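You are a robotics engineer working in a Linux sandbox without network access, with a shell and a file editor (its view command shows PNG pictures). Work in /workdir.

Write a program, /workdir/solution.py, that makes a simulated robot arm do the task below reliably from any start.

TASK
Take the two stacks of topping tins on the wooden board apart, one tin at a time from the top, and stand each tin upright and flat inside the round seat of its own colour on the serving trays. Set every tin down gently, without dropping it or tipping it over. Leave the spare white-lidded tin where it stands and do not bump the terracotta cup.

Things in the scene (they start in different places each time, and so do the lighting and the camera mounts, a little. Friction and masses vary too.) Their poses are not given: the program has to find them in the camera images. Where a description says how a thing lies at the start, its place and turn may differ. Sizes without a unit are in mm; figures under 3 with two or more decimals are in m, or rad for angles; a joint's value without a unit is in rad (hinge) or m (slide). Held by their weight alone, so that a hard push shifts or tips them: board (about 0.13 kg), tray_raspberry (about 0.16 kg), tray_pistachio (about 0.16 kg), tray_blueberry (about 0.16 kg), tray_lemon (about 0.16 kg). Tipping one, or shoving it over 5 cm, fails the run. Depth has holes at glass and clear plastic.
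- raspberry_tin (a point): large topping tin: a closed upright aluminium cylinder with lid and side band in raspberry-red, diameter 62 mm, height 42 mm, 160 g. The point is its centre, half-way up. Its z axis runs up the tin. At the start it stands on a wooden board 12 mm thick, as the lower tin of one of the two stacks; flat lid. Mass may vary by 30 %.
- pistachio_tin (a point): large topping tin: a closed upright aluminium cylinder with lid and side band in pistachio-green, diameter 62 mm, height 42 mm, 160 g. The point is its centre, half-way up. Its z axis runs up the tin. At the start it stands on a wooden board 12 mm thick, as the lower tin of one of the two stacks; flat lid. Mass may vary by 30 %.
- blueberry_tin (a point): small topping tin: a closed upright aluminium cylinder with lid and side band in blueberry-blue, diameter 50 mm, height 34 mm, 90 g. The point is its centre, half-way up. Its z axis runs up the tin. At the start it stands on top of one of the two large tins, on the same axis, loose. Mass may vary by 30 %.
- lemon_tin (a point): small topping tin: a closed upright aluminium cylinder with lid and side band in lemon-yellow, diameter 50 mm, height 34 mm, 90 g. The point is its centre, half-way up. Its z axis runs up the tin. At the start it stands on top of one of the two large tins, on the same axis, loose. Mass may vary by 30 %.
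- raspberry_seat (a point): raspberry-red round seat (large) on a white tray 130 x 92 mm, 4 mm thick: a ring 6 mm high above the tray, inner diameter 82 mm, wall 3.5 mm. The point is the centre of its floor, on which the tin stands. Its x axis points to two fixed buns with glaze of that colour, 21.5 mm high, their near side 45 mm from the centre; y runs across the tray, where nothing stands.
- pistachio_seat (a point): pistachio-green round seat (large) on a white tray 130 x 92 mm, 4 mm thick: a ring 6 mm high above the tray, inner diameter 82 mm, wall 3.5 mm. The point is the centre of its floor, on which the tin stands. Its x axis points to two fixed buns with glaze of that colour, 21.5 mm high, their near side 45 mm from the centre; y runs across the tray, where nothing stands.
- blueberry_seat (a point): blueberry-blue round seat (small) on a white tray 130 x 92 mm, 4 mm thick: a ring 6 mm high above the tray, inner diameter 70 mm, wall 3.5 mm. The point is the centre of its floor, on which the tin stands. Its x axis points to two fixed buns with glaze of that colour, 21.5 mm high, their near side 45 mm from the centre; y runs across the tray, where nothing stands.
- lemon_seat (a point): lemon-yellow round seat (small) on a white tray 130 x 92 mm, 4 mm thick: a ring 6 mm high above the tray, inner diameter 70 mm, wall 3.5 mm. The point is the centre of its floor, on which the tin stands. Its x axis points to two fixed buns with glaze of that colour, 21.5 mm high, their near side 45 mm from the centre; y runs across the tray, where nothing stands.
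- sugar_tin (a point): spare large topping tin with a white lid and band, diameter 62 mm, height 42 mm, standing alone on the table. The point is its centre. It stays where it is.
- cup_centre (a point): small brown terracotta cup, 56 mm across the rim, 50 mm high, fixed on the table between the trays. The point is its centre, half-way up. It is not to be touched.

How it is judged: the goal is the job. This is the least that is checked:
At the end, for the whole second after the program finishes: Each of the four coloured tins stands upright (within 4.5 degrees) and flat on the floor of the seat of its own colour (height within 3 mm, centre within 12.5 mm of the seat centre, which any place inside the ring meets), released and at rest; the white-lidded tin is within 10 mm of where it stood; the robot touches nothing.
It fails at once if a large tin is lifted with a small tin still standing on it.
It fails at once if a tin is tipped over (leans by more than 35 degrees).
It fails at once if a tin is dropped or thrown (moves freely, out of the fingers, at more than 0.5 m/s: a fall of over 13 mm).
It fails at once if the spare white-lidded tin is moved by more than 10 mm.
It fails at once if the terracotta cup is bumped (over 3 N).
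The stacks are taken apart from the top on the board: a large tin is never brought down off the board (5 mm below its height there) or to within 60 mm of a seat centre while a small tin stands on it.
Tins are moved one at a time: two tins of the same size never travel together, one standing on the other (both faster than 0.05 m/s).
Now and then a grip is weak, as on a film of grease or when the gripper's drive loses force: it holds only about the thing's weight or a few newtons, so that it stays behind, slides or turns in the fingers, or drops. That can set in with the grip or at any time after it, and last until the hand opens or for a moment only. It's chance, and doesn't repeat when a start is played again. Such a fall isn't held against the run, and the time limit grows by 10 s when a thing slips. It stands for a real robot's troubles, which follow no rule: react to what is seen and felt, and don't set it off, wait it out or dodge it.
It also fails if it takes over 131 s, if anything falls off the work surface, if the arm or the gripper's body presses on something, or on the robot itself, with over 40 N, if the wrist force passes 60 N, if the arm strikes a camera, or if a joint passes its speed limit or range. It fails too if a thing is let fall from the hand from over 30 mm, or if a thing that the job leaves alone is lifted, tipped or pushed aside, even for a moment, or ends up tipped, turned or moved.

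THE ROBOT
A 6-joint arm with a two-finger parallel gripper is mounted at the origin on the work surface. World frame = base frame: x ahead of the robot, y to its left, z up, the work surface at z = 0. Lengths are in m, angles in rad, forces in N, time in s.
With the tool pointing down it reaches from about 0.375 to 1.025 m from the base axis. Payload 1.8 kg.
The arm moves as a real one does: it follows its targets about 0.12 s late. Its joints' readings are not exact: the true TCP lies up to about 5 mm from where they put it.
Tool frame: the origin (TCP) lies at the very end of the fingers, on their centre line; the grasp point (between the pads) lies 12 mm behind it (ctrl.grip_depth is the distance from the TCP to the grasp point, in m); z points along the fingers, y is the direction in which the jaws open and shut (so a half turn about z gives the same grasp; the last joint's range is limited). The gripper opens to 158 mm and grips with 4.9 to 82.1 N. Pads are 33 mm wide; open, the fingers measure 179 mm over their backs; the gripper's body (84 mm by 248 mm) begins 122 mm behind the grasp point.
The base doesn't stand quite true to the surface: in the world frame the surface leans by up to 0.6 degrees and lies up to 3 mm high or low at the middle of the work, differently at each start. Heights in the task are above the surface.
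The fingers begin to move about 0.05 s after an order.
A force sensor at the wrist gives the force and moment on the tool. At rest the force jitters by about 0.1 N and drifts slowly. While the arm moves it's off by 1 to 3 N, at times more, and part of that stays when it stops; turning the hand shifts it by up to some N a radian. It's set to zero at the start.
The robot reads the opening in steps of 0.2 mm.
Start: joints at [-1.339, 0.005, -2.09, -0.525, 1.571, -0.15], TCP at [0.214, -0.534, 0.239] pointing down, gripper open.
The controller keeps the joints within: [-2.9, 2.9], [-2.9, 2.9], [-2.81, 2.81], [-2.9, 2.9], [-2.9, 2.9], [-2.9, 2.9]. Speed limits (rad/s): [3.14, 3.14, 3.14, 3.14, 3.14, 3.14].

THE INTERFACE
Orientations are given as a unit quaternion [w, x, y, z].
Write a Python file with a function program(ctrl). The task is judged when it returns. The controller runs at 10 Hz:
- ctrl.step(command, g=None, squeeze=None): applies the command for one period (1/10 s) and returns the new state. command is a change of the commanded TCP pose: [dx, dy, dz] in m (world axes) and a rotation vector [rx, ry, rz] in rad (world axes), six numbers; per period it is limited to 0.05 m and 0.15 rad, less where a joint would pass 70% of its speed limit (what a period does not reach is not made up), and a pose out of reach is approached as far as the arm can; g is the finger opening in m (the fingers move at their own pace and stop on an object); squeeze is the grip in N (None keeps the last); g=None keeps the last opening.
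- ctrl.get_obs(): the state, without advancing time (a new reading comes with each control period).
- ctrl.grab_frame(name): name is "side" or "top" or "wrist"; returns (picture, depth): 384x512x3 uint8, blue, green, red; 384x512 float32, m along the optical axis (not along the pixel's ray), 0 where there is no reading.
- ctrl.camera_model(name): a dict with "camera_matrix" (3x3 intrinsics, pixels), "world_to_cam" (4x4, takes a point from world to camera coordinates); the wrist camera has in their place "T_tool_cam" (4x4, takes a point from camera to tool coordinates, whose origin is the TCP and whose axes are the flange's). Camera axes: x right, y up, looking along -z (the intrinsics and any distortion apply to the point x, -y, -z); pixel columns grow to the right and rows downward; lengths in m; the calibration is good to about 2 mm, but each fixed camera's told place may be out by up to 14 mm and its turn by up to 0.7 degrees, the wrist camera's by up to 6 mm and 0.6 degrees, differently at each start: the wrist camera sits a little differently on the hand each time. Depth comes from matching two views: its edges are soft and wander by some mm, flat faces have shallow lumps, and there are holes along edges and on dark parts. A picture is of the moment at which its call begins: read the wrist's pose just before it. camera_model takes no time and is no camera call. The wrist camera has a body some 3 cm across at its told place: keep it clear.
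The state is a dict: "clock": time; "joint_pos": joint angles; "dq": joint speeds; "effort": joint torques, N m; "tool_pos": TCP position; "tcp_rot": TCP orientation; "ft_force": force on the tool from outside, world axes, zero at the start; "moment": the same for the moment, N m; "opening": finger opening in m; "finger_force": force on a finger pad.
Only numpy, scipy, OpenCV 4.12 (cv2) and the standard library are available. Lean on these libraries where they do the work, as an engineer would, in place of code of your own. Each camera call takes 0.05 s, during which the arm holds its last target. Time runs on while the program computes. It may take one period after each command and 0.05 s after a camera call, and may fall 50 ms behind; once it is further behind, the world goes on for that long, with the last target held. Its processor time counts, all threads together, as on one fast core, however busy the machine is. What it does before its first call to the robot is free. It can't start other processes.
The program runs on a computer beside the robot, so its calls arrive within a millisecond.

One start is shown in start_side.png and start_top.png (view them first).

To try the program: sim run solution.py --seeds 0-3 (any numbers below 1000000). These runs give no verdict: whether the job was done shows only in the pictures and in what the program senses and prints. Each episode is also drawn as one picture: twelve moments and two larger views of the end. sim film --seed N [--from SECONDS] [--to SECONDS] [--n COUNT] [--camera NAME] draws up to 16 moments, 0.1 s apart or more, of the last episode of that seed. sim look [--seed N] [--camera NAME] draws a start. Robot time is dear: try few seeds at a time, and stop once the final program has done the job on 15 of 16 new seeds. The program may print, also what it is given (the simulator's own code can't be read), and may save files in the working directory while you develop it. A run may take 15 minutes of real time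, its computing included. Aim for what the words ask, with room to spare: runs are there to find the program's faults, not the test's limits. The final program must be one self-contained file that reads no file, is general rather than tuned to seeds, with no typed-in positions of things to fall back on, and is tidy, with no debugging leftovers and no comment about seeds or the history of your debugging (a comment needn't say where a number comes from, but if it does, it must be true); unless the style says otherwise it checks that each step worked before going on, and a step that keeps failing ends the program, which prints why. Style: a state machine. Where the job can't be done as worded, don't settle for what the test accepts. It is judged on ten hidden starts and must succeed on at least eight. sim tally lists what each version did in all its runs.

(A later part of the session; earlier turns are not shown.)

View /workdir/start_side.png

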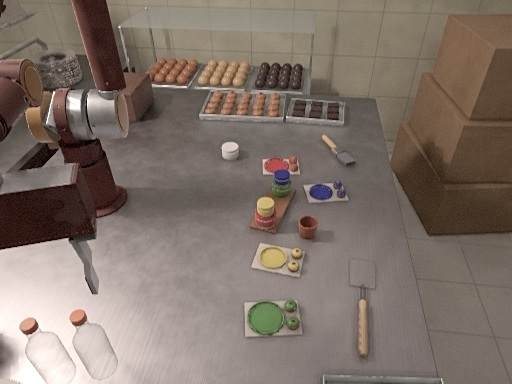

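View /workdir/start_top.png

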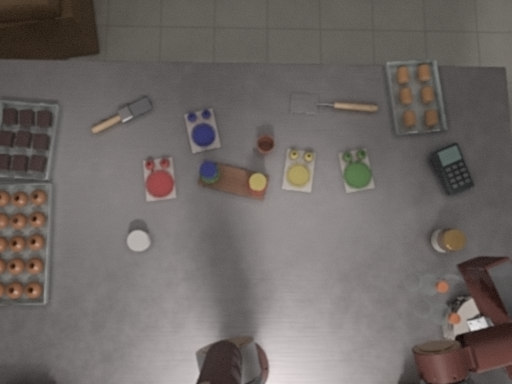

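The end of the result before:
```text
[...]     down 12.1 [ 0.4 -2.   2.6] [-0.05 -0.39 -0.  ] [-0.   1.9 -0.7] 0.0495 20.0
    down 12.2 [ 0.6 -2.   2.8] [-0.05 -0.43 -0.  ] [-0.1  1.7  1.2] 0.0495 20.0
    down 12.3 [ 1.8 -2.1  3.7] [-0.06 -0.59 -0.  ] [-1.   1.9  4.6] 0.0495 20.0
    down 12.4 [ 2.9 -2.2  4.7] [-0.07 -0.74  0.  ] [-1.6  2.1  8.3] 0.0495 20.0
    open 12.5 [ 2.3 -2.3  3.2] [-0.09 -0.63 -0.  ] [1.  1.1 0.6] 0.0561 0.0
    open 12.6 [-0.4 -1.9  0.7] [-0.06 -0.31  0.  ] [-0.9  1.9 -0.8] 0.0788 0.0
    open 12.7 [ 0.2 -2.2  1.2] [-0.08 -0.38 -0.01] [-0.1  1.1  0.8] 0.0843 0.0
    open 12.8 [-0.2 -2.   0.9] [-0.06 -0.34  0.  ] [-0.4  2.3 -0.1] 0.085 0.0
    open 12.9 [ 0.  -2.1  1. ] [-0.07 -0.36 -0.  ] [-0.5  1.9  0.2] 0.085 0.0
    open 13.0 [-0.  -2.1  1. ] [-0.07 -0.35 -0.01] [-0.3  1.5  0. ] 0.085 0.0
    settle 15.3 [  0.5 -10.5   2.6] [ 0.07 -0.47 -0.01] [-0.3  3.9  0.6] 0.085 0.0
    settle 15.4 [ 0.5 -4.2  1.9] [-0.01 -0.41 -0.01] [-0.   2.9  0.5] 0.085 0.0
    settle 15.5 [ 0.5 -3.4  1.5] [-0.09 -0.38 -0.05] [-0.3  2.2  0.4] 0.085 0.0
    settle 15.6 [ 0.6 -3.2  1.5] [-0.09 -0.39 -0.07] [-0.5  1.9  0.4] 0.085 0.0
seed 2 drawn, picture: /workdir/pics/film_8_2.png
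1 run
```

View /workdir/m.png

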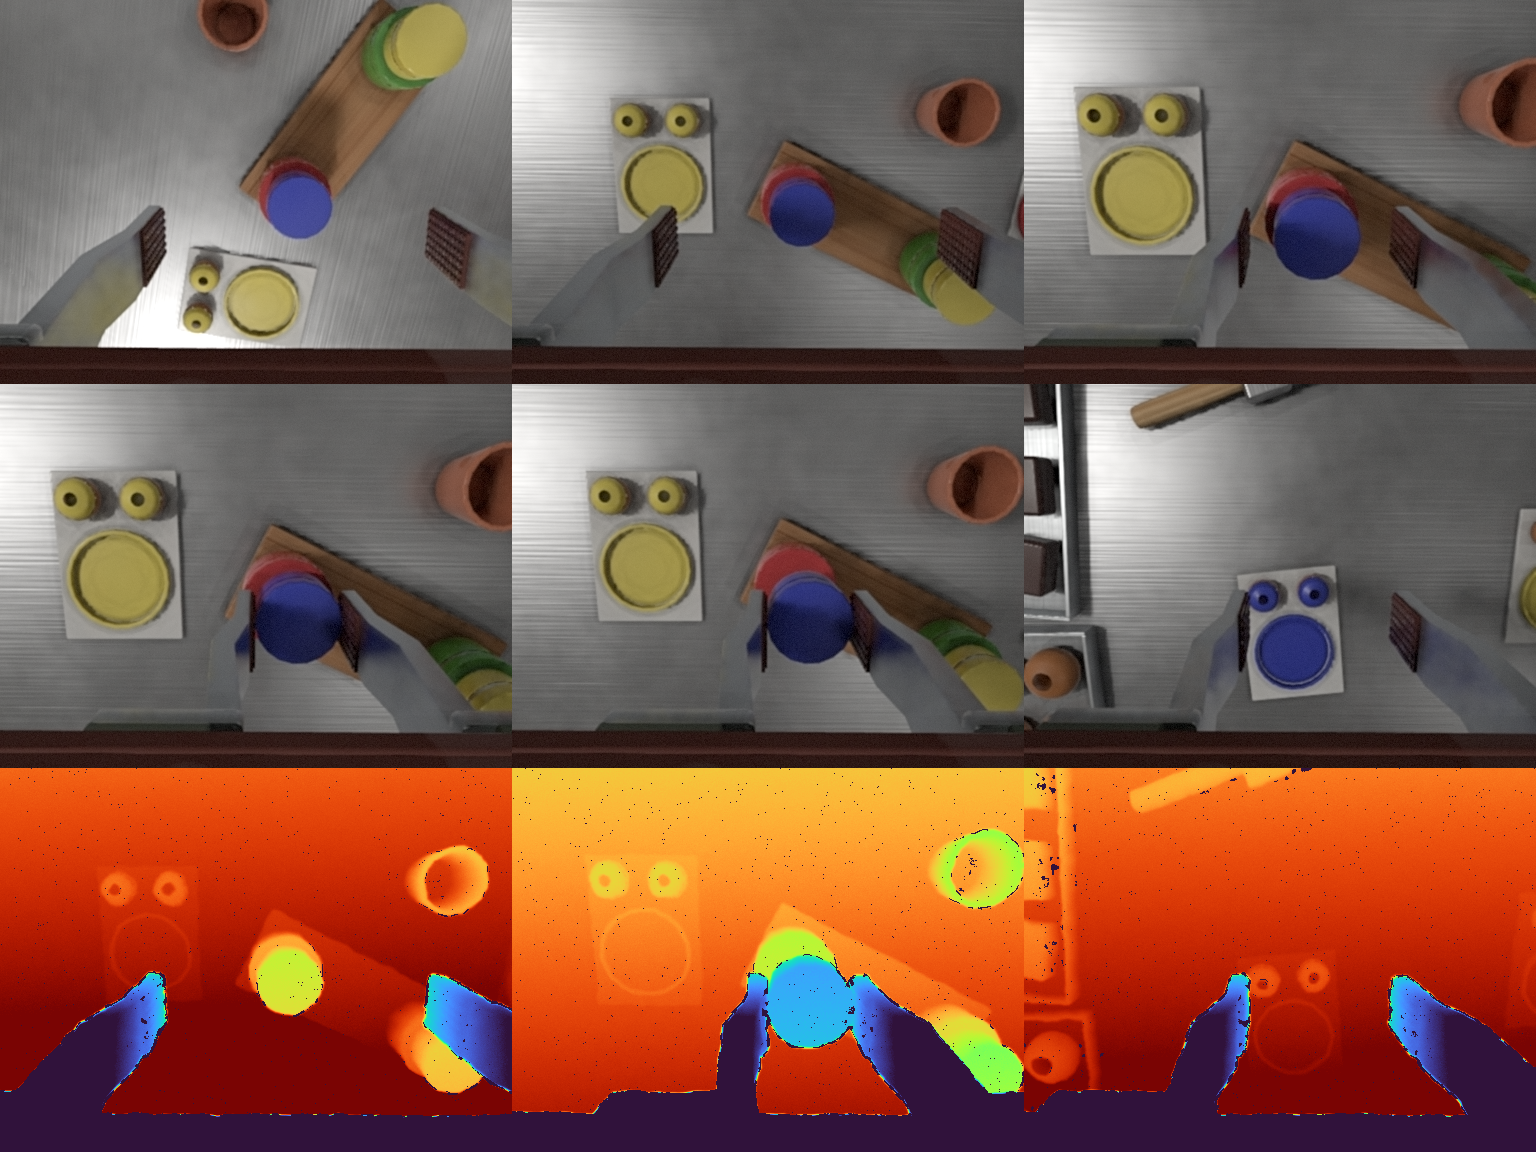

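```bash
cd /workdir; cat > an2.py <<'E'
import cv2,numpy as np,pickle,glob
for f in sorted(glob.glob('data/start*')):
    (im,de),m=pickle.load(open(f,'rb'))['top']
    g=np.median(im[70:330].reshape(-1,3),0);x=cv2.GaussianBlur(im,(3,3),0).astype('f4')/g.astype('f4')
    h=cv2.cvtColor(x,cv2.COLOR_BGR2HSV)
    k=cv2.erode(np.uint8(h[...,1]>.2),np.ones((7,7)));k[:100]=0;k[300:]=0;k[:,:65]=0
    n,l,st,c=cv2.connectedComponentsWithStats(k)
    print([(int(st[i,4]),int(np.median((h[...,0][l==i]+60)%360)-60),round(float(np.median(h[...,1][l==i])),2)) for i in range(1,n) if st[i,4]>60])
F=pickle.load(open('data/probe.pkl','rb'))
for i,pts in ((2,[(290,212),(285,175),(150,185),(450,320),(410,260),(480,110),(350,220),(450,245)]),(5,[(295,235),(280,175),(352,240),(365,225),(250,365)]),(1,[(300,205),(430,40),(375,50),(262,300)])):
    im,de=F[i][1];g=np.median(im.reshape(-1,3),0);h=cv2.cvtColor(cv2.GaussianBlur(im,(3,3),0).astype('f4')/g.astype('f4'),cv2.COLOR_BGR2HSV)
    print(g,[(h[v,u].round(2).tolist(),round(float(de[v,u]),3)) for u,v in pts])
cv2.imwrite('m.png',cv2.resize(np.hstack([F[1][1][0][:140,340:480],F[5][1][0][150:290,225:365]]),None,fx=4,fy=4,interpolation=cv2.INTER_CUBIC))
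E
python3 an2.py
```

View /workdir/m.png

```text
[(69, 28, 0.42), (75, 28, 0.42), (185, 235, 0.57), (344, 0, 0.57), (787, 24, 0.43), (81, 14, 0.63), (101, 235, 0.57), (310, 107, 0.38), (250, 51, 0.43), (1030, 8, 0.48)]
[(64, 28, 0.37), (61, 28, 0.38), (110, 13, 0.64), (213, 52, 0.41), (1196, 27, 0.43), (372, -1, 0.57), (136, 234, 0.25), (365, 107, 0.42), (1063, 7, 0.44)]
[(68, 30, 0.42), (62, 30, 0.42), (76, 15, 0.57), (323, 1, 0.51), (214, 54, 0.43), (193, 234, 0.51), (320, 106, 0.41), (1128, 28, 0.4), (242, 40, 0.46), (617, 9, 0.5)]
[(81, 27, 0.42), (77, 27, 0.42), (234, 50, 0.43), (84, 14, 0.56), (179, 236, 0.51), (1159, 22, 0.4), (314, 105, 0.4), (415, 0, 0.53), (347, 33, 0.47), (701, 7, 0.43)]
[(64, 16, 0.6), (310, 107, 0.41), (214, 55, 0.37), (194, 234, 0.57), (1069, 29, 0.37), (345, 0, 0.47), (216, 39, 0.45), (802, 8, 0.45)]
[(79, 31, 0.42), (89, 32, 0.41), (205, 55, 0.45), (95, 16, 0.67), (181, 233, 0.58), (354, 1, 0.57), (304, 107, 0.37), (78, 233, 0.54), (783, 29, 0.4), (249, 41, 0.46), (764, 9, 0.45)]
[(63, 30, 0.4), (65, 30, 0.4), (81, 13, 0.43), (277, 108, 0.37), (181, 234, 0.48), (345, 0, 0.45), (1124, 29, 0.34), (243, 55, 0.4), (238, 40, 0.4)]
[91. 93. 96.] [([234.6699981689453, 0.6299999952316284, 0.9700000286102295], 0.295), ([351.0199890136719, 0.6200000047683716, 1.0299999713897705], 0.323), ([53.61000061035156, 0.5099999904632568, 1.6100000143051147], 0.376), ([52.86000061035156, 0.5, 1.409999966621399], 0.316), ([100.9800033569336, 0.49000000953674316, 0.8600000143051147], 0.341), ([17.56999969482422, 0.5799999833106995, 1.1399999856948853], 0.323), ([29.6299991607666, 0.5299999713897705, 0.75], 0.376), ([11.819999694824219, 0.5299999713897705, 0.4699999988079071], 0.208)]
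[93. 95. 97.] [([235.49000549316406, 0.6499999761581421, 0.7599999904632568], 0.222), ([358.5199890136719, 0.6399999856948853, 1.3600000143051147], 0.287), ([349.5199890136719, 0.49000000953674316, 0.4300000071525574], 0.201), ([210.6300048828125, 0.05999999865889549, 1.0399999618530273], 0.2), ([8.949999809265137, 0.47999998927116394, 0.6399999856948853], 0.083)]
[111. 115. 117.] [([235.8699951171875, 0.5699999928474426, 1.3600000143051147], 0.296), ([51.70000076293945, 0.4699999988079071, 1.4700000286102295], 0.274), ([101.11000061035156, 0.47999998927116394, 0.9700000286102295], 0.308), ([51.59000015258789, 0.41999998688697815, 1.600000023841858], 0.402)]
```

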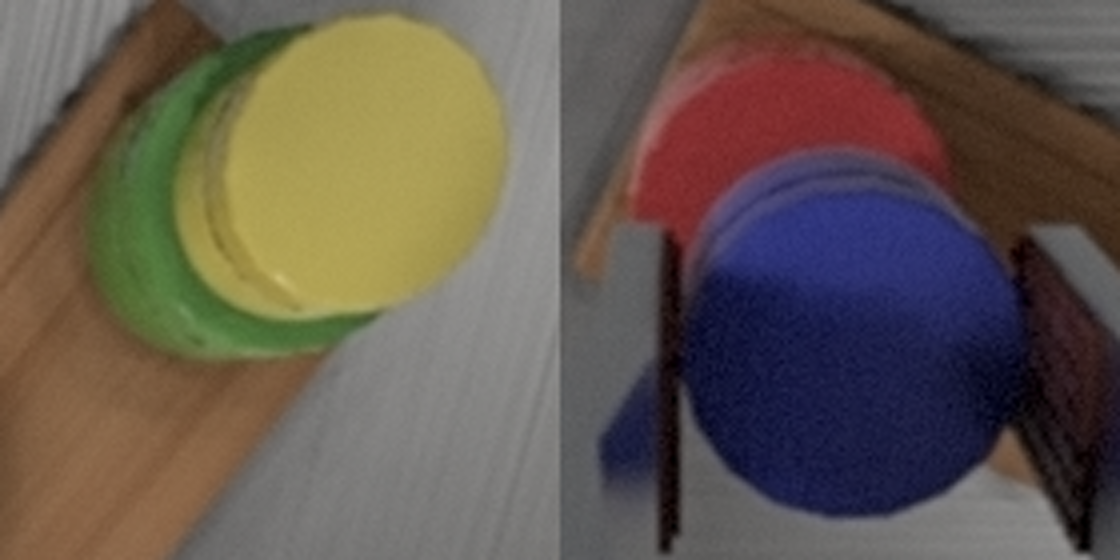

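```bash
cd /workdir; cat > solution.py <<'E'
"""Unstack four topping tins and stand each in the seat of its own colour.

The top camera gives a rough layout. The wrist camera measures every seat and tin from
close by, checks the tin in the hand and checks it again after it has been set down.
The job is a state machine (class Job): each state returns the next one.
"""
from dataclasses import dataclass, field

import cv2
import numpy as np
from scipy import ndimage, optimize
from scipy.spatial.transform import Rotation

UP = np.array([0.0, 0.0, 1.0])
PERIOD = 0.1

TRAY_THICKNESS = 0.004
RING_TOP = 0.010
BUN_TOP = 0.027
STACK_HEIGHT = 0.088
PAD_HALF_WIDTH = 0.0165
FINGER_THICKNESS = 0.015
FULL_OPENING = 0.158

LOOK_HEIGHT = 0.135         # TCP height for close looks and for travel with an empty hand
HIGH_HEIGHT = 0.26          # TCP height that clears the clutter around the work area
TIP_CLEARANCE = 0.016       # fingertips above the bottom of a gripped tin
JAW_GAP = 0.013             # between each pad and the tin while the hand is open around it
CARRY_CLEARANCE = 0.022     # bottom of a carried tin above whatever is under it
CARRY_RADIUS = 0.055        # covers a tin and the fingers on it
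SQUEEZE = 30.0
TOUCH_FORCE = 3.0
BUMP_FORCE = 14.0
MAX_TRIES = 5


class Failure(Exception):
    """The job cannot go on; the message says why."""


@dataclass
class Disc:
    """A measured lid or seat floor."""
    centre: np.ndarray
    normal: np.ndarray

    def lean(self, axis=UP):
        """Angle between the normal and an axis, in degrees."""
        return np.degrees(np.arccos(np.clip(self.normal @ axis, -1.0, 1.0)))

    def moved(self, rot, shift):
        return Disc(rot.apply(self.centre) + shift, rot.apply(self.normal))


@dataclass(eq=False)
class Tin:
    name: str
    hue: float                  # degrees
    hue_spread: float
    radius: float
    height: float
    seat_radius: float          # outside of the ring
    places: list = field(default_factory=list)      # where to look for it (x, y)
    seat: np.ndarray = None     # centre of the seat's floor
    seat_yaw: float = None
    tries: int = 0
    done: bool = False


def make_tins():
    """The small tins, which are moved first, and the large ones."""
    return ([Tin("blueberry", 235, 22, 0.025, 0.034, 0.0385),
             Tin("lemon", 57, 13, 0.025, 0.034, 0.0385)],
            [Tin("raspberry", 355, 13, 0.031, 0.042, 0.0445),
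             Tin("pistachio", 110, 25, 0.031, 0.042, 0.0445)])


# ---------------------------------------------------------------- geometry

def unit(vector):
    return vector / np.linalg.norm(vector)


def gap(a, b):
    """Horizontal distance between two points."""
    return float(np.linalg.norm(a[:2] - b[:2]))


def pointing_down(yaw):
    return Rotation.from_euler("xz", [np.pi, yaw])


def bearing(point):
    return float(np.arctan2(point[1], point[0]))


def disc_kernel(radius):
    size = 2 * int(round(radius)) + 1
    return cv2.getStructuringElement(cv2.MORPH_ELLIPSE, (size, size))


def blobs(mask, kernel_radius, min_pixels):
    """Connected parts of a mask after thin bits are removed, the largest first."""
    opened = cv2.morphologyEx(mask.astype(np.uint8), cv2.MORPH_OPEN, disc_kernel(kernel_radius))
    count, labels, stats, _ = cv2.connectedComponentsWithStats(opened)
    areas = stats[:, cv2.CC_STAT_AREA]
    return [labels == i for i in sorted(range(1, count), key=lambda i: -areas[i])
            if areas[i] >= min_pixels]


def thinned(points, count):
    return points[::max(1, len(points) // count)].astype(float)


def fit_plane(points, tolerance):
    """The plane that holds most of the points (RANSAC, then least squares)."""
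    points = thinned(points, 1500)
    a, b, c = points[np.random.default_rng(0).integers(len(points), size=(3, 100))]
    normals = np.cross(b - a, c - a)
    sizes = np.linalg.norm(normals, axis=1)
    normals /= np.maximum(sizes, 1e-12)[:, None]
    near = np.abs(points @ normals.T - np.sum(a * normals, axis=1)) < tolerance
    inliers = near[:, np.argmax(near.sum(axis=0) * (sizes > 1e-9))]
    for _ in range(3):
        centre = points[inliers].mean(axis=0)
        normal = np.linalg.svd(points[inliers] - centre, full_matrices=False)[2][2]
        inliers = np.abs((points - centre) @ normal) < tolerance
    return Disc(centre, normal if normal[2] > 0 else -normal)


def fit_circle(points, radius, tolerance=0.002):
    """Centre of a circle of known radius among 2-D points, and the share of it that is seen."""
    a, b = points[np.random.default_rng(0).integers(len(points), size=(2, 200))]
    chord = np.maximum(np.linalg.norm(b - a, axis=1, keepdims=True), 1e-9)
    across = (b - a)[:, ::-1] * [1, -1] / chord
    guesses = (a + b) / 2 + across * np.sqrt(np.maximum(radius ** 2 - chord ** 2 / 4, 0))
    near = np.abs(np.linalg.norm(points - guesses[:, None], axis=2) - radius) < tolerance
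    centre = optimize.least_squares(
        lambda c: np.linalg.norm(points - c, axis=1) - radius,
        guesses[np.argmax(near.sum(axis=1))], loss="cauchy", f_scale=tolerance).x
    spokes = points - centre
    spokes = spokes[np.abs(np.linalg.norm(spokes, axis=1) - radius) < tolerance]
    sectors, _ = np.histogram(np.arctan2(spokes[:, 1], spokes[:, 0]), 24, (-np.pi, np.pi))
    return centre, float(np.mean(sectors > 0))


# ---------------------------------------------------------------- vision

class View:
    """One camera frame as world points, heights above the table and colours."""

    def __init__(self, picture, depth, intrinsics, rot, eye):
        self.eye = eye
        self.focal = intrinsics[0, 0]
        rows, cols = np.indices(depth.shape, dtype=np.float32)
        to_ray = rot @ np.diag([1.0, -1.0, -1.0]) @ np.linalg.inv(intrinsics)
        self.rays = cv2.transform(cv2.merge([cols, rows, np.ones_like(rows)]), to_ray)
        self.depth = cv2.medianBlur(depth, 5)
        self.valid = self.depth > 0
        self.points = self.rays * self.depth[..., None] + eye.astype(np.float32)

        low = self.valid & (np.abs(self.points[..., 2]) < 0.04)
        sample = self.points[::4, ::4][low[::4, ::4]]
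        if len(sample) < 100:
            raise Failure("a camera does not see the table")
        self.table = fit_plane(sample, 0.002)
        normal = self.table.normal
        self.heights = self.points @ normal.astype(np.float32) - float(self.table.centre @ normal)

        grey = np.median(picture[::4, ::4][low[::4, ::4]], axis=0)
        balanced = cv2.transform(cv2.GaussianBlur(picture, (3, 3), 0).astype(np.float32),
                                 np.diag(1 / np.maximum(grey, 1)))
        self.hue, self.saturation, _ = cv2.split(cv2.cvtColor(balanced, cv2.COLOR_BGR2HSV))

    def table_z(self, xy):
        centre, normal = self.table.centre, self.table.normal
        return centre[2] - (xy[:2] - centre[:2]) @ normal[:2] / normal[2]

    def coloured(self, tin):
        off = np.abs(self.hue - tin.hue)
        return (np.minimum(off, 360 - off) < tin.hue_spread) & (self.saturation > 0.15) & self.valid

    def pixels(self, length, mask):
        """How many pixels a length spans at the depth of the masked part."""
        return length * self.focal / float(np.median(self.depth[mask]))

    def rough_disc(self, tin, radius, low, high):
        """Centre (x, y) of the coloured blob between two heights that best matches a disc."""
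        mask = self.coloured(tin) & (self.heights > low) & (self.heights < high)
        best, best_error = None, 0.6
        for blob in blobs(mask, 4, 60):
            size = np.sqrt(blob.sum() / np.pi) / self.pixels(radius, blob)
            hue_off = (np.median((self.hue[blob] - tin.hue + 180) % 360) - 180) / tin.hue_spread
            error = abs(np.log(size)) + 0.4 * abs(hue_off)
            if error < best_error:
                best, best_error = np.median(self.points[blob], axis=0)[:2].astype(float), error
        return best

    def circle(self, blob, plane, radius):
        """Fit a circle to the outline of a blob lying in a plane: (centre, share seen)."""
        contours, _ = cv2.findContours(blob.astype(np.uint8), cv2.RETR_EXTERNAL,
                                       cv2.CHAIN_APPROX_NONE)
        cols, rows = np.vstack(contours)[:, 0].T
        rays = self.rays[rows, cols].astype(float)
        reach = (plane.centre - self.eye) @ plane.normal / (rays @ plane.normal)
        outline = self.eye + rays * reach[:, None] - plane.centre
        axes = np.linalg.svd(plane.normal[None])[2][1:]
        centre, seen = fit_circle(outline @ axes.T, radius)
        return plane.centre + centre @ axes, seen

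    def lid(self, tin, where=True):
        """The tin's lid among the pixels in `where`, or None."""
        mask = self.coloured(tin) & (self.heights > BUN_TOP) & where
        for blob in blobs(mask, 3, 400)[:3]:
            plane = fit_plane(self.points[blob], 0.0015)
            flat = blob.copy()
            flat[blob] = np.abs((self.points[blob] - plane.centre) @ plane.normal) < 0.003
            for face in blobs(flat, 3, 400)[:1]:
                centre, seen = self.circle(face, plane, tin.radius)
                inside = np.linalg.norm(self.points[face] - centre, axis=1) < 0.85 * tin.radius
                full = np.pi * self.pixels(0.85 * tin.radius, face) ** 2
                if seen > 0.5 and inside.sum() > 0.55 * full:
                    return Disc(centre, fit_plane(self.points[face][inside], 0.002).normal)
        return None

    def seat(self, tin):
        """Centre of the floor of the tin's seat, or None."""
        mask = self.coloured(tin) & (self.heights < RING_TOP + 0.004)
        mask[mask] = np.linalg.norm(self.points[mask][:, :2] - tin.seat[:2], axis=1) < 0.09
        normal = self.table.normal
        rim = Disc(self.table.centre + (RING_TOP - 0.002) * normal, normal)
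        for blob in blobs(mask, 2, 400)[:1]:
            centre, seen = self.circle(blob, rim, tin.seat_radius)
            if seen > 0.5:
                return np.append(centre[:2], self.table_z(centre) + TRAY_THICKNESS)
        return None


class HeightMap:
    """Heights of things above the table, on a grid around the robot."""
    CELL = 0.005
    HALF_SIZE = 1.1

    def __init__(self):
        count = int(2 * self.HALF_SIZE / self.CELL)
        self.grid = np.zeros((count, count), np.float32)
        self.xy = (np.moveaxis(np.indices(self.grid.shape), 0, -1) + 0.5) * self.CELL - self.HALF_SIZE

    def cells(self, xy):
        index = ((xy + self.HALF_SIZE) / self.CELL).astype(int).clip(0, len(self.grid) - 1)
        return index[..., 0], index[..., 1]

    def update(self, view, ceiling, shift=0.0):
        """Overwrite the cells that a view shows; whatever is above `ceiling` is the robot."""
        mask = view.valid & (view.points[..., 2] < ceiling)
        mask = cv2.erode(mask.astype(np.uint8), disc_kernel(2)) > 0
        cells = np.ravel_multi_index(self.cells(view.points[mask][:, :2] + shift), self.grid.shape)
        flat = self.grid.reshape(-1)
        flat[cells] = 0
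        np.maximum.at(flat, cells, view.heights[mask])

    def cut_down(self, centre, radius, height):
        near = np.linalg.norm(self.xy - centre[:2], axis=-1) < radius
        self.grid[near] = np.minimum(self.grid[near], height)

    def free_yaw(self, centre, radius, tip_height, preferred):
        """The yaw at which the open fingers best clear their surroundings, and that clearance."""
        spokes = self.xy[self.grid > tip_height - 0.005] - centre[:2]
        reach = np.linalg.norm(spokes, axis=1)
        spokes = spokes[(reach > radius + 0.008) & (reach < 0.12)]
        yaws = bearing(centre) + np.radians(np.arange(-90, 91, 5))
        along = np.abs(spokes @ [np.cos(yaws), np.sin(yaws)]) - PAD_HALF_WIDTH
        across = np.abs(spokes @ [-np.sin(yaws), np.cos(yaws)]) - radius - JAW_GAP - FINGER_THICKNESS
        clearance = np.hypot(along.clip(0), across.clip(0)).min(axis=0, initial=0.025)
        best = np.argmax(clearance - 0.004 * np.abs(yaws - preferred))
        return yaws[best], clearance[best]

    def route(self, start, goal):
        """A curve (x, y, height to clear) that goes round tall things rather than over them."""
        tops = cv2.dilate(self.grid, disc_kernel(CARRY_RADIUS / self.CELL))
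        s = np.linspace(0, 1, 50)[:, None]
        offsets = np.mgrid[-0.32:0.33:0.04, -0.32:0.33:0.04].reshape(2, -1).T
        bends = ((start[:2] + goal[:2]) / 2 + offsets)[:, None]
        curves = (1 - s) ** 2 * start[:2] + 2 * s * (1 - s) * bends + s ** 2 * goal[:2]
        heights = tops[self.cells(curves)]
        strides = np.linalg.norm(np.diff(curves, axis=1), axis=2)
        reach = np.linalg.norm(curves, axis=2)[:, 1:]
        cost = strides * (1 + (heights[:, 1:] / 0.025) ** 2 + 50 * ((reach < 0.42) | (reach > 0.95)))
        best = np.argmin(cost.sum(axis=1))
        run = np.append(0, np.cumsum(strides[best]))
        ramped = np.max(heights[best] - 0.5 * np.abs(run - run[:, None]), axis=1)
        return np.column_stack([curves[best], ramped])


# ---------------------------------------------------------------- robot

class Robot:
    """Smooth guarded motions, the gripper and the cameras."""

    def __init__(self, ctrl):
        self.ctrl = ctrl
        self.models = {name: ctrl.camera_model(name) for name in ("top", "wrist")}
        self.camera_shift = np.zeros(3)     # correction to the wrist camera's place, tool frame
        self.state = ctrl.get_obs()

    @property
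    def pos(self):
        return np.array(self.state["tool_pos"])

    @property
    def rot(self):
        return Rotation.from_quat(self.state["tcp_rot"], scalar_first=True)

    @property
    def yaw(self):
        return bearing(self.rot.apply([1.0, 0.0, 0.0]))

    @property
    def force(self):
        return np.array(self.state["ft_force"])

    def step(self, shift=(0, 0, 0), turn=(0, 0, 0), opening=None):
        self.state = self.ctrl.step(np.append(shift, turn), g=opening, squeeze=SQUEEZE)

    def settle(self):
        for _ in range(6):
            self.step()
            if np.abs(self.state["dq"]).max() < 0.015:
                break

    def move(self, path, rot=None, speed=0.3, opening=None, stop=None):
        """Take the TCP through the points of `path`. False if a bump or `stop()` cut it short."""
        path = np.vstack([self.pos, path])
        run = np.append(0, np.cumsum(np.linalg.norm(np.diff(path, axis=0), axis=1) + 1e-9))
        turn = np.zeros(3) if rot is None else (rot * self.rot.inv()).as_rotvec()
        duration = max(run[-1] / speed, np.sqrt(6 * run[-1] / (3.5 * speed)),
                       np.linalg.norm(turn) / 0.8)
        t = np.linspace(0, 1, int(np.ceil(duration / PERIOD)) + 1)
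        progress = t * t * (3 - 2 * t)
        points = np.column_stack([np.interp(progress * run[-1], run, axis) for axis in path.T])
        resting = self.force
        for shift, share in zip(np.diff(points, axis=0), np.diff(progress)):
            self.step(shift, share * turn, opening)
            if np.linalg.norm(self.force - resting) > BUMP_FORCE:
                self.step(-2 * shift)
                self.settle()
                return False
            if stop and stop():
                self.settle()
                return False
        self.settle()
        return True

    def travel(self, xy, yaw, height=LOOK_HEIGHT):
        """Bring the empty hand over a place, pointing down and wide open."""
        level = max(height, self.pos[2])
        goal = np.append(xy[:2], height)
        path = [goal]
        if abs(height - self.pos[2]) > 0.02:
            path = [np.append(self.pos[:2], level), np.append(xy[:2], level), goal]
        if not self.move(path, pointing_down(yaw), opening=FULL_OPENING):
            raise Failure("the hand met something while travelling")

    def touch_down(self, depth):
        """Creep down by at most `depth` until something bears the tin. True on contact."""
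        resting = self.force[2]
        for _ in range(int(depth / 0.001)):
            self.step(-0.001 * UP)
            if self.force[2] - resting > TOUCH_FORCE:
                self.step(0.001 * UP)
                return True
        return False

    def set_jaws(self, opening):
        """Work the fingers until they arrive or stop on something."""
        for count in range(15):
            before = self.state["opening"]
            self.step(opening=opening)
            if count > 0 and abs(self.state["opening"] - before) < 0.001:
                break

    def holds(self, tin):
        return abs(self.state["opening"] - 2 * tin.radius) < 0.005

    def look(self, name="wrist"):
        self.state = self.ctrl.get_obs()
        picture, depth = self.ctrl.grab_frame(name)
        model = self.models[name]
        if name == "wrist":
            mount = np.array(model["T_tool_cam"])
            rot = self.rot.as_matrix() @ mount[:3, :3]
            eye = self.pos + self.rot.apply(mount[:3, 3] + self.camera_shift)
        else:
            pose = np.linalg.inv(model["world_to_cam"])
            rot, eye = pose[:3, :3], pose[:3, 3]
        return View(picture, depth, np.array(model["camera_matrix"]), rot, eye)

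    def lid_in_hand(self, tin):
        """The lid of the held tin in the tool frame, or None."""
        if not self.holds(tin):
            return None
        view = self.look()
        between = np.linalg.norm(view.points - self.pos.astype(np.float32), axis=-1) < 0.06
        lid = view.lid(tin, between)
        return lid and self.in_tool(lid)

    def in_tool(self, disc):
        back = self.rot.inv()
        return disc.moved(back, -back.apply(self.pos))


# ---------------------------------------------------------------- the job

class Job:
    """The state machine. A state is a method that returns the next state, or None at the end."""

    def __init__(self, ctrl):
        self.robot = Robot(ctrl)
        self.small, self.large = make_tins()
        self.map = HeightMap()
        self.top_view = None
        self.table_z = 0.0
        self.tin = None         # the tin being worked on
        self.lid = None         # its lid as last seen standing, world frame
        self.held = None        # its lid in the hand, tool frame

    def run(self):
        state = self.survey
        try:
            while state:
                state = state()
        except Failure as failure:
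            self.say(f"stopped in state {state.__name__}: {failure}")

    def say(self, text):
        print(f"{self.robot.state['clock']:6.1f} s  {text}")

    def look_down(self):
        """A wrist view with an empty hand; it also refreshes the height map."""
        view = self.robot.look()
        self.map.update(view, self.robot.pos[2] - 0.02)
        self.table_z = view.table_z(self.robot.pos)
        return view

    def survey(self):
        """Find the stacks and seats roughly with the top camera."""
        for _ in range(MAX_TRIES):
            view = self.top_view = self.robot.look("top")
            stacks = [view.rough_disc(tin, tin.radius, STACK_HEIGHT - 0.025, STACK_HEIGHT + 0.02)
                      for tin in self.small]
            seats = [view.rough_disc(tin, tin.seat_radius, -0.01, RING_TOP + 0.005)
                     for tin in self.small + self.large]
            if all(place is not None for place in stacks + seats):
                break
        else:
            raise Failure("the top camera does not show both stacks and all four seats")
        for tin, stack in zip(self.small, stacks):
            tin.places = [stack]
        for tin, seat in zip(self.small + self.large, seats):
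            tin.seat = seat
        return self.calibrate

    def calibrate(self):
        """See one lid from two yaws to find where the wrist camera really sits on the hand."""
        robot = self.robot
        tin = min(self.small, key=lambda tin: gap(tin.places[0], robot.pos))
        rough, ceiling = tin.places[0], robot.pos[2] - 0.02
        yaw = bearing(rough)
        robot.travel(rough, yaw - np.pi / 2, HIGH_HEIGHT)
        centres, rots = [], []
        for turn in (-np.pi / 2, 0.0):
            robot.travel(rough, yaw + turn)
            lid = robot.look().lid(tin) or robot.look().lid(tin)
            if lid is None:
                raise Failure(f"the wrist camera does not show the {tin.name} tin")
            centres.append(lid.centre[:2])
            rots.append(robot.rot.as_matrix()[:2, :2])
        shift = np.linalg.solve(rots[0] - rots[1], centres[1] - centres[0])
        if np.linalg.norm(shift) > 0.015:
            raise Failure("the two views of the same lid do not agree")
        robot.camera_shift[:2] = shift

        top_error = centres[1] + rots[1] @ shift - rough
        self.map.update(self.top_view, ceiling, top_error)
        stacks = [each.places[0] + top_error for each in self.small]
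        for each, stack in zip(self.small, stacks):
            each.places = [stack]
        for each in self.large:
            each.places = list(stacks)
        for each in self.small + self.large:
            each.seat = each.seat + top_error
        self.look_down()
        return self.choose

    def choose(self):
        """Take the next tin; the large ones only once both small ones are seated."""
        for group in (self.small, self.large):
            waiting = [tin for tin in group if not tin.done]
            if waiting:
                self.tin = min(waiting, key=lambda tin: gap(tin.seat, self.robot.pos))
                return self.find_seat
        self.say("all four tins are seated")
        return None

    def find_seat(self):
        """Measure the seat from close by and choose how the hand will stand over it."""
        tin = self.tin
        for aside in ((0, 0), (-0.04, 0), (0, 0.04), (0, -0.04)):
            self.robot.travel(tin.seat[:2] + aside, bearing(tin.seat) / 2)
            seat = self.look_down().seat(tin)
            if seat is not None:
                tin.seat = seat
                tin.seat_yaw, _ = self.map.free_yaw(seat, tin.radius, TRAY_THICKNESS + TIP_CLEARANCE,
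                                                    self.robot.yaw)
                return self.find_tin
        raise Failure(f"the wrist camera does not show the {tin.name} seat")

    def find_tin(self):
        """Measure the tin from straight above; it is done if it stands flat in its seat."""
        robot, tin = self.robot, self.tin
        for place in sorted(tin.places, key=lambda place: gap(place, robot.pos)):
            robot.travel(place, tin.seat_yaw)
            lid = self.look_down().lid(tin)
            if lid and gap(lid.centre, robot.pos) > 0.03:
                robot.travel(lid.centre, tin.seat_yaw)
                lid = self.look_down().lid(tin)
            if lid:
                break
        else:
            return self.search
        self.lid, tin.places = lid, [lid.centre[:2]]
        off, rise = gap(lid.centre, tin.seat), lid.centre[2] - tin.height - tin.seat[2]
        lean = lid.lean()
        if off < 0.010 and abs(rise) < 0.0025 and lean < 4.0:
            self.say(f"{tin.name} is seated: {1e3 * off:.1f} mm off centre, "
                     f"{1e3 * rise:+.1f} mm high, leaning {lean:.1f} degrees")
            tin.done = True
            return self.choose
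        return self.grasp

    def search(self):
        """Look for a missing tin from high up, around where it was last known to be."""
        robot, tin = self.robot, self.tin
        tin.tries += 1
        if tin.tries <= MAX_TRIES:
            for aside in ((0, 0), (-0.1, 0.2), (-0.1, -0.2)):
                robot.travel(tin.places[0] + aside, 0.0, HIGH_HEIGHT)
                lid = self.look_down().lid(tin)
                if lid:
                    tin.places = [lid.centre[:2]]
                    return self.find_tin
        raise Failure(f"the {tin.name} tin is not to be seen standing anywhere")

    def grasp(self):
        """Lower the fingers round the tin and close them."""
        robot, tin, lid = self.robot, self.tin, self.lid
        tin.tries += 1
        if tin.tries > MAX_TRIES:
            raise Failure(f"the {tin.name} tin is not seated after {MAX_TRIES} tries")
        tip = lid.centre - (tin.height - TIP_CLEARANCE) * lid.normal
        yaw, clearance = self.map.free_yaw(tip, tin.radius, tip[2] - self.table_z, tin.seat_yaw)
        if clearance <= 0:
            raise Failure(f"there is no room for the fingers beside the {tin.name} tin")
        rot, opening = pointing_down(yaw), 2 * (tin.radius + JAW_GAP)
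        above = np.append(tip[:2], lid.centre[2] + 0.02)
        if not (robot.move([above], rot, 0.2, opening) and robot.move([tip], rot, 0.1)):
            self.say(f"the fingers met something beside the {tin.name} tin")
            return self.release
        robot.set_jaws(0.0)
        if not robot.holds(tin):
            self.say(f"the fingers did not close on the {tin.name} tin")
            return self.release
        return self.lift

    def lift(self):
        """Raise the tin a little and check that it came along without sliding or turning."""
        robot, tin = self.robot, self.tin
        expected = robot.in_tool(self.lid)
        robot.move([robot.pos + 0.012 * UP], speed=0.1)
        self.held = robot.lid_in_hand(tin)
        if self.held is None:
            return self.lost
        slid = self.held.centre[2] - expected.centre[2]
        if slid > 0.004 or self.held.lean(expected.normal) > 8:
            self.say(f"the {tin.name} tin slid {1e3 * slid:.0f} mm in the fingers; gripping it anew")
            robot.touch_down(0.02)
            return self.release
        self.map.cut_down(self.lid.centre, tin.radius + 0.01,
                          self.lid.centre[2] - tin.height - self.table_z)
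        return self.carry

    def carry(self):
        """Take the tin over its seat and see how it sits in the fingers now."""
        robot, tin = self.robot, self.tin
        path = self.map.route(robot.pos, tin.seat)
        path[:, 2] += self.table_z + CARRY_CLEARANCE + self.held.centre[2] + tin.height
        arrived = robot.move(path, pointing_down(tin.seat_yaw), 0.2, stop=lambda: not robot.holds(tin))
        self.held = robot.lid_in_hand(tin)
        if self.held is None:
            return self.lost
        if not arrived:
            raise Failure(f"the {tin.name} tin met something on the way to its seat")
        return self.set_down

    def set_down(self):
        """Lower the tin, upright and centred, until the seat bears it."""
        robot, tin = self.robot, self.tin
        for clearance in (0.014, 0.004):
            rot = pointing_down(tin.seat_yaw)
            if self.held.lean(-UP) > 4:
                rot = Rotation.align_vectors(UP, rot.apply(self.held.normal))[0] * rot
            goal = tin.seat + (tin.height + clearance) * UP - rot.apply(self.held.centre)
            robot.move([goal], rot, 0.08, stop=lambda: not robot.holds(tin))
            self.held = robot.lid_in_hand(tin)
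            if self.held is None:
                return self.lost
        tin.places = [tin.seat[:2]]
        if not robot.touch_down(0.016):
            self.say(f"the seat was not felt under the {tin.name} tin")
        return self.release

    def release(self):
        """Open the fingers and draw them straight up."""
        robot = self.robot
        robot.set_jaws(2 * (self.tin.radius + JAW_GAP))
        if not robot.move([np.append(robot.pos[:2], LOOK_HEIGHT)]):
            raise Failure("the hand met something while rising")
        return self.find_tin

    def lost(self):
        """The tin has left the fingers: it, and any tin it may have struck, must be seen again."""
        self.say(f"the {self.tin.name} tin slipped out of the fingers")
        self.tin.places = [self.robot.pos[:2]]
        for other in self.small + self.large:
            other.done = other.done and gap(other.seat, self.robot.pos) > 0.12
        return self.release


def program(ctrl):
    cv2.setNumThreads(1)
    Job(ctrl).run()
E
cat > shim.py <<'E'


# ---- development shim
import pickle, time, traceback
_program = program
INJECT = None
def program(ctrl):
    L = {'frames': [], 'obs': [], 'states': []}
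    class C:
        def __getattr__(s, n): return getattr(ctrl, n)
        def step(s, c, g=None, squeeze=None):
            if INJECT: c, g, squeeze = INJECT(L, c, g, squeeze)
            o = ctrl.step(c, g=g, squeeze=squeeze); L['obs'].append(o); return o
        def grab_frame(s, n):
            o = ctrl.get_obs(); f = ctrl.grab_frame(n)
            L['frames'].append((n, o, f, L['job'].robot.camera_shift.copy(), L['states'][-1])); return f
    cv2.setNumThreads(1)
    job = L['job'] = Job(C()); L['models'] = job.robot.models
    st = job.survey; line = []
    try:
        while st:
            L['states'].append((st.__name__, job.tin and job.tin.name, job.robot.state['clock']))
            line.append('%s@%.1f' % (st.__name__, job.robot.state['clock']))
            if st.__name__ in ('carry', 'set_down', 'release') and job.held:
                line.append('%s/%.1f' % ((job.held.centre * 1e3).round(1).tolist(), job.held.lean(-UP)))
            if st.__name__ == 'choose': print('   ', ' '.join(line)); line = []
            st = st()
    except Exception:
        print('   ', ' '.join(line)); print(traceback.format_exc())
    print('shift', job.robot.camera_shift.round(4))
    L['tins'] = [dict(vars(t)) for t in job.small + job.large]; L['grid'] = job.map.grid; del L['job']
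    name = 'data/run_%d.pkl' % (time.time() * 1000); print(name)
    pickle.dump(L, open(name, 'wb'))
E
cat > off.py <<'E'
from solution import *
import pickle,glob,time
def mk(n,o,f,m,sh=np.zeros(3)):
    if n=='wrist':
        R=Rotation.from_quat(o['tcp_rot'],scalar_first=True);M=m['T_tool_cam']
        return View(*f,m['camera_matrix'],R.as_matrix()@M[:3,:3],o['tool_pos']+R.apply(M[:3,3]+sh))
    P=np.linalg.inv(m['world_to_cam']);return View(*f,m['camera_matrix'],P[:3,:3],P[:3,3])
if __name__=='__main__':
  np.set_printoptions(precision=4,suppress=True);cv2.setNumThreads(1)
  S,Lg=make_tins()
  for f in sorted(glob.glob('data/start*')):
    d=pickle.load(open(f,'rb'));v=mk('top',None,*d['top'])
    print([v.rough_disc(t,t.radius,.063,.108) for t in S],[v.rough_disc(t,t.seat_radius,-.01,.015) for t in S+Lg])
  S[0].seat=np.array([.59,.386]);S[1].seat=np.array([.62,.14]);H=HeightMap()
  for o,f,m in pickle.load(open('data/probe.pkl','rb'))[1:]:
    t=time.time();v=mk('wrist',o,f,m);t1=time.time();l=v.lid(S[0]);t2=time.time();H.update(v,.11);t3=time.time()
    print(l,v.lid(S[1]),v.lid(Lg[0]),v.seat(S[0]),v.seat(S[1]),v.table.normal,v.table_z(o['tool_pos']),np.diff([t,t1,t2,t3]))
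  t=time.time();H.route(np.array([.57,0]),np.array([.6,.38]));print(time.time()-t)
E
python3 off.py
```

```text
[array([ 0.5119, -0.1561]), array([ 0.6094, -0.0408])] [array([ 0.6783, -0.2   ]), array([ 0.4539, -0.3485]), array([0.6311, 0.2591]), array([0.4995, 0.4615])]
[array([0.5813, 0.0171]), array([ 0.5134, -0.1139])] [array([0.5266, 0.3931]), array([0.5851, 0.1421]), array([ 0.5617, -0.2463]), array([ 0.3999, -0.4054])]
[array([0.4527, 0.1957]), array([0.4515, 0.0445])] [array([ 0.5195, -0.4176]), array([0.6503, 0.2687]), array([ 0.632 , -0.2549]), array([0.4884, 0.3411])]
[array([ 0.5215, -0.0735]), array([0.4612, 0.0658])] [array([ 0.6182, -0.2359]), array([0.6665, 0.1671]), array([0.3862, 0.3847]), array([ 0.4715, -0.4621])]
[array([ 0.5619, -0.1008]), array([0.4987, 0.0413])] [array([ 0.574 , -0.2222]), array([0.5864, 0.2294]), array([0.5241, 0.3569]), array([ 0.6293, -0.3637])]
[array([0.442 , 0.0255]), array([0.4148, 0.174 ])] [array([ 0.6033, -0.2655]), array([0.7067, 0.1053]), array([ 0.5274, -0.4024]), array([0.5149, 0.4953])]
[array([0.4419, 0.0582]), array([ 0.4789, -0.0855])] [array([0.6829, 0.1667]), array([0.4706, 0.2715]), array([ 0.5119, -0.3856]), array([ 0.7032, -0.0752])]
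Disc(centre=array([0.5692, 0.0202, 0.0837]), normal=array([ 0.0061, -0.0172,  0.9998])) Disc(centre=array([ 0.5026, -0.1124,  0.0823]), normal=array([ 0.0029, -0.0144,  0.9999])) None None [0.5746 0.1448 0.0016] [ 0.0053 -0.0129  0.9999] -0.004110300007143787 [0.0153 0.0171 0.0085]
Disc(centre=array([0.5688, 0.0154, 0.0837]), normal=array([ 0.0018, -0.0081,  1.    ])) Disc(centre=array([ 0.5023, -0.1172,  0.0826]), normal=array([-0.003 , -0.0016,  1.    ])) None None [0.5748 0.1398 0.0011] [ 0.0011 -0.0089  1.    ] -0.003952870635423474 [0.011  0.0175 0.0084]
Disc(centre=array([0.5682, 0.0158, 0.0838]), normal=array([ 0.0036, -0.0098,  0.9999])) None None None [0.5738 0.1398 0.0011] [ 0.0012 -0.0092  1.    ] -0.004040830124603616 [0.0121 0.015  0.0087]
Disc(centre=array([0.5681, 0.0126, 0.0838]), normal=array([ 0.0024, -0.006 ,  1.    ])) None None None [0.5738 0.1399 0.0011] [ 0.0013 -0.0091  1.    ] -0.004021354845407545 [0.01   0.0152 0.0084]
Disc(centre=array([0.5676, 0.0127, 0.1221]), normal=array([ 0.0044, -0.0052,  1.    ])) None None None [0.574  0.1398 0.0011] [ 0.0011 -0.0091  1.    ] -0.004017898392661215 [0.0099 0.0147 0.0075]
None None None [0.5148 0.3917 0.0021] None [ 0.0044 -0.0068  1.    ] -0.002311289617911401 [0.0096 0.0211 0.0081]
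0.007735729217529297
```

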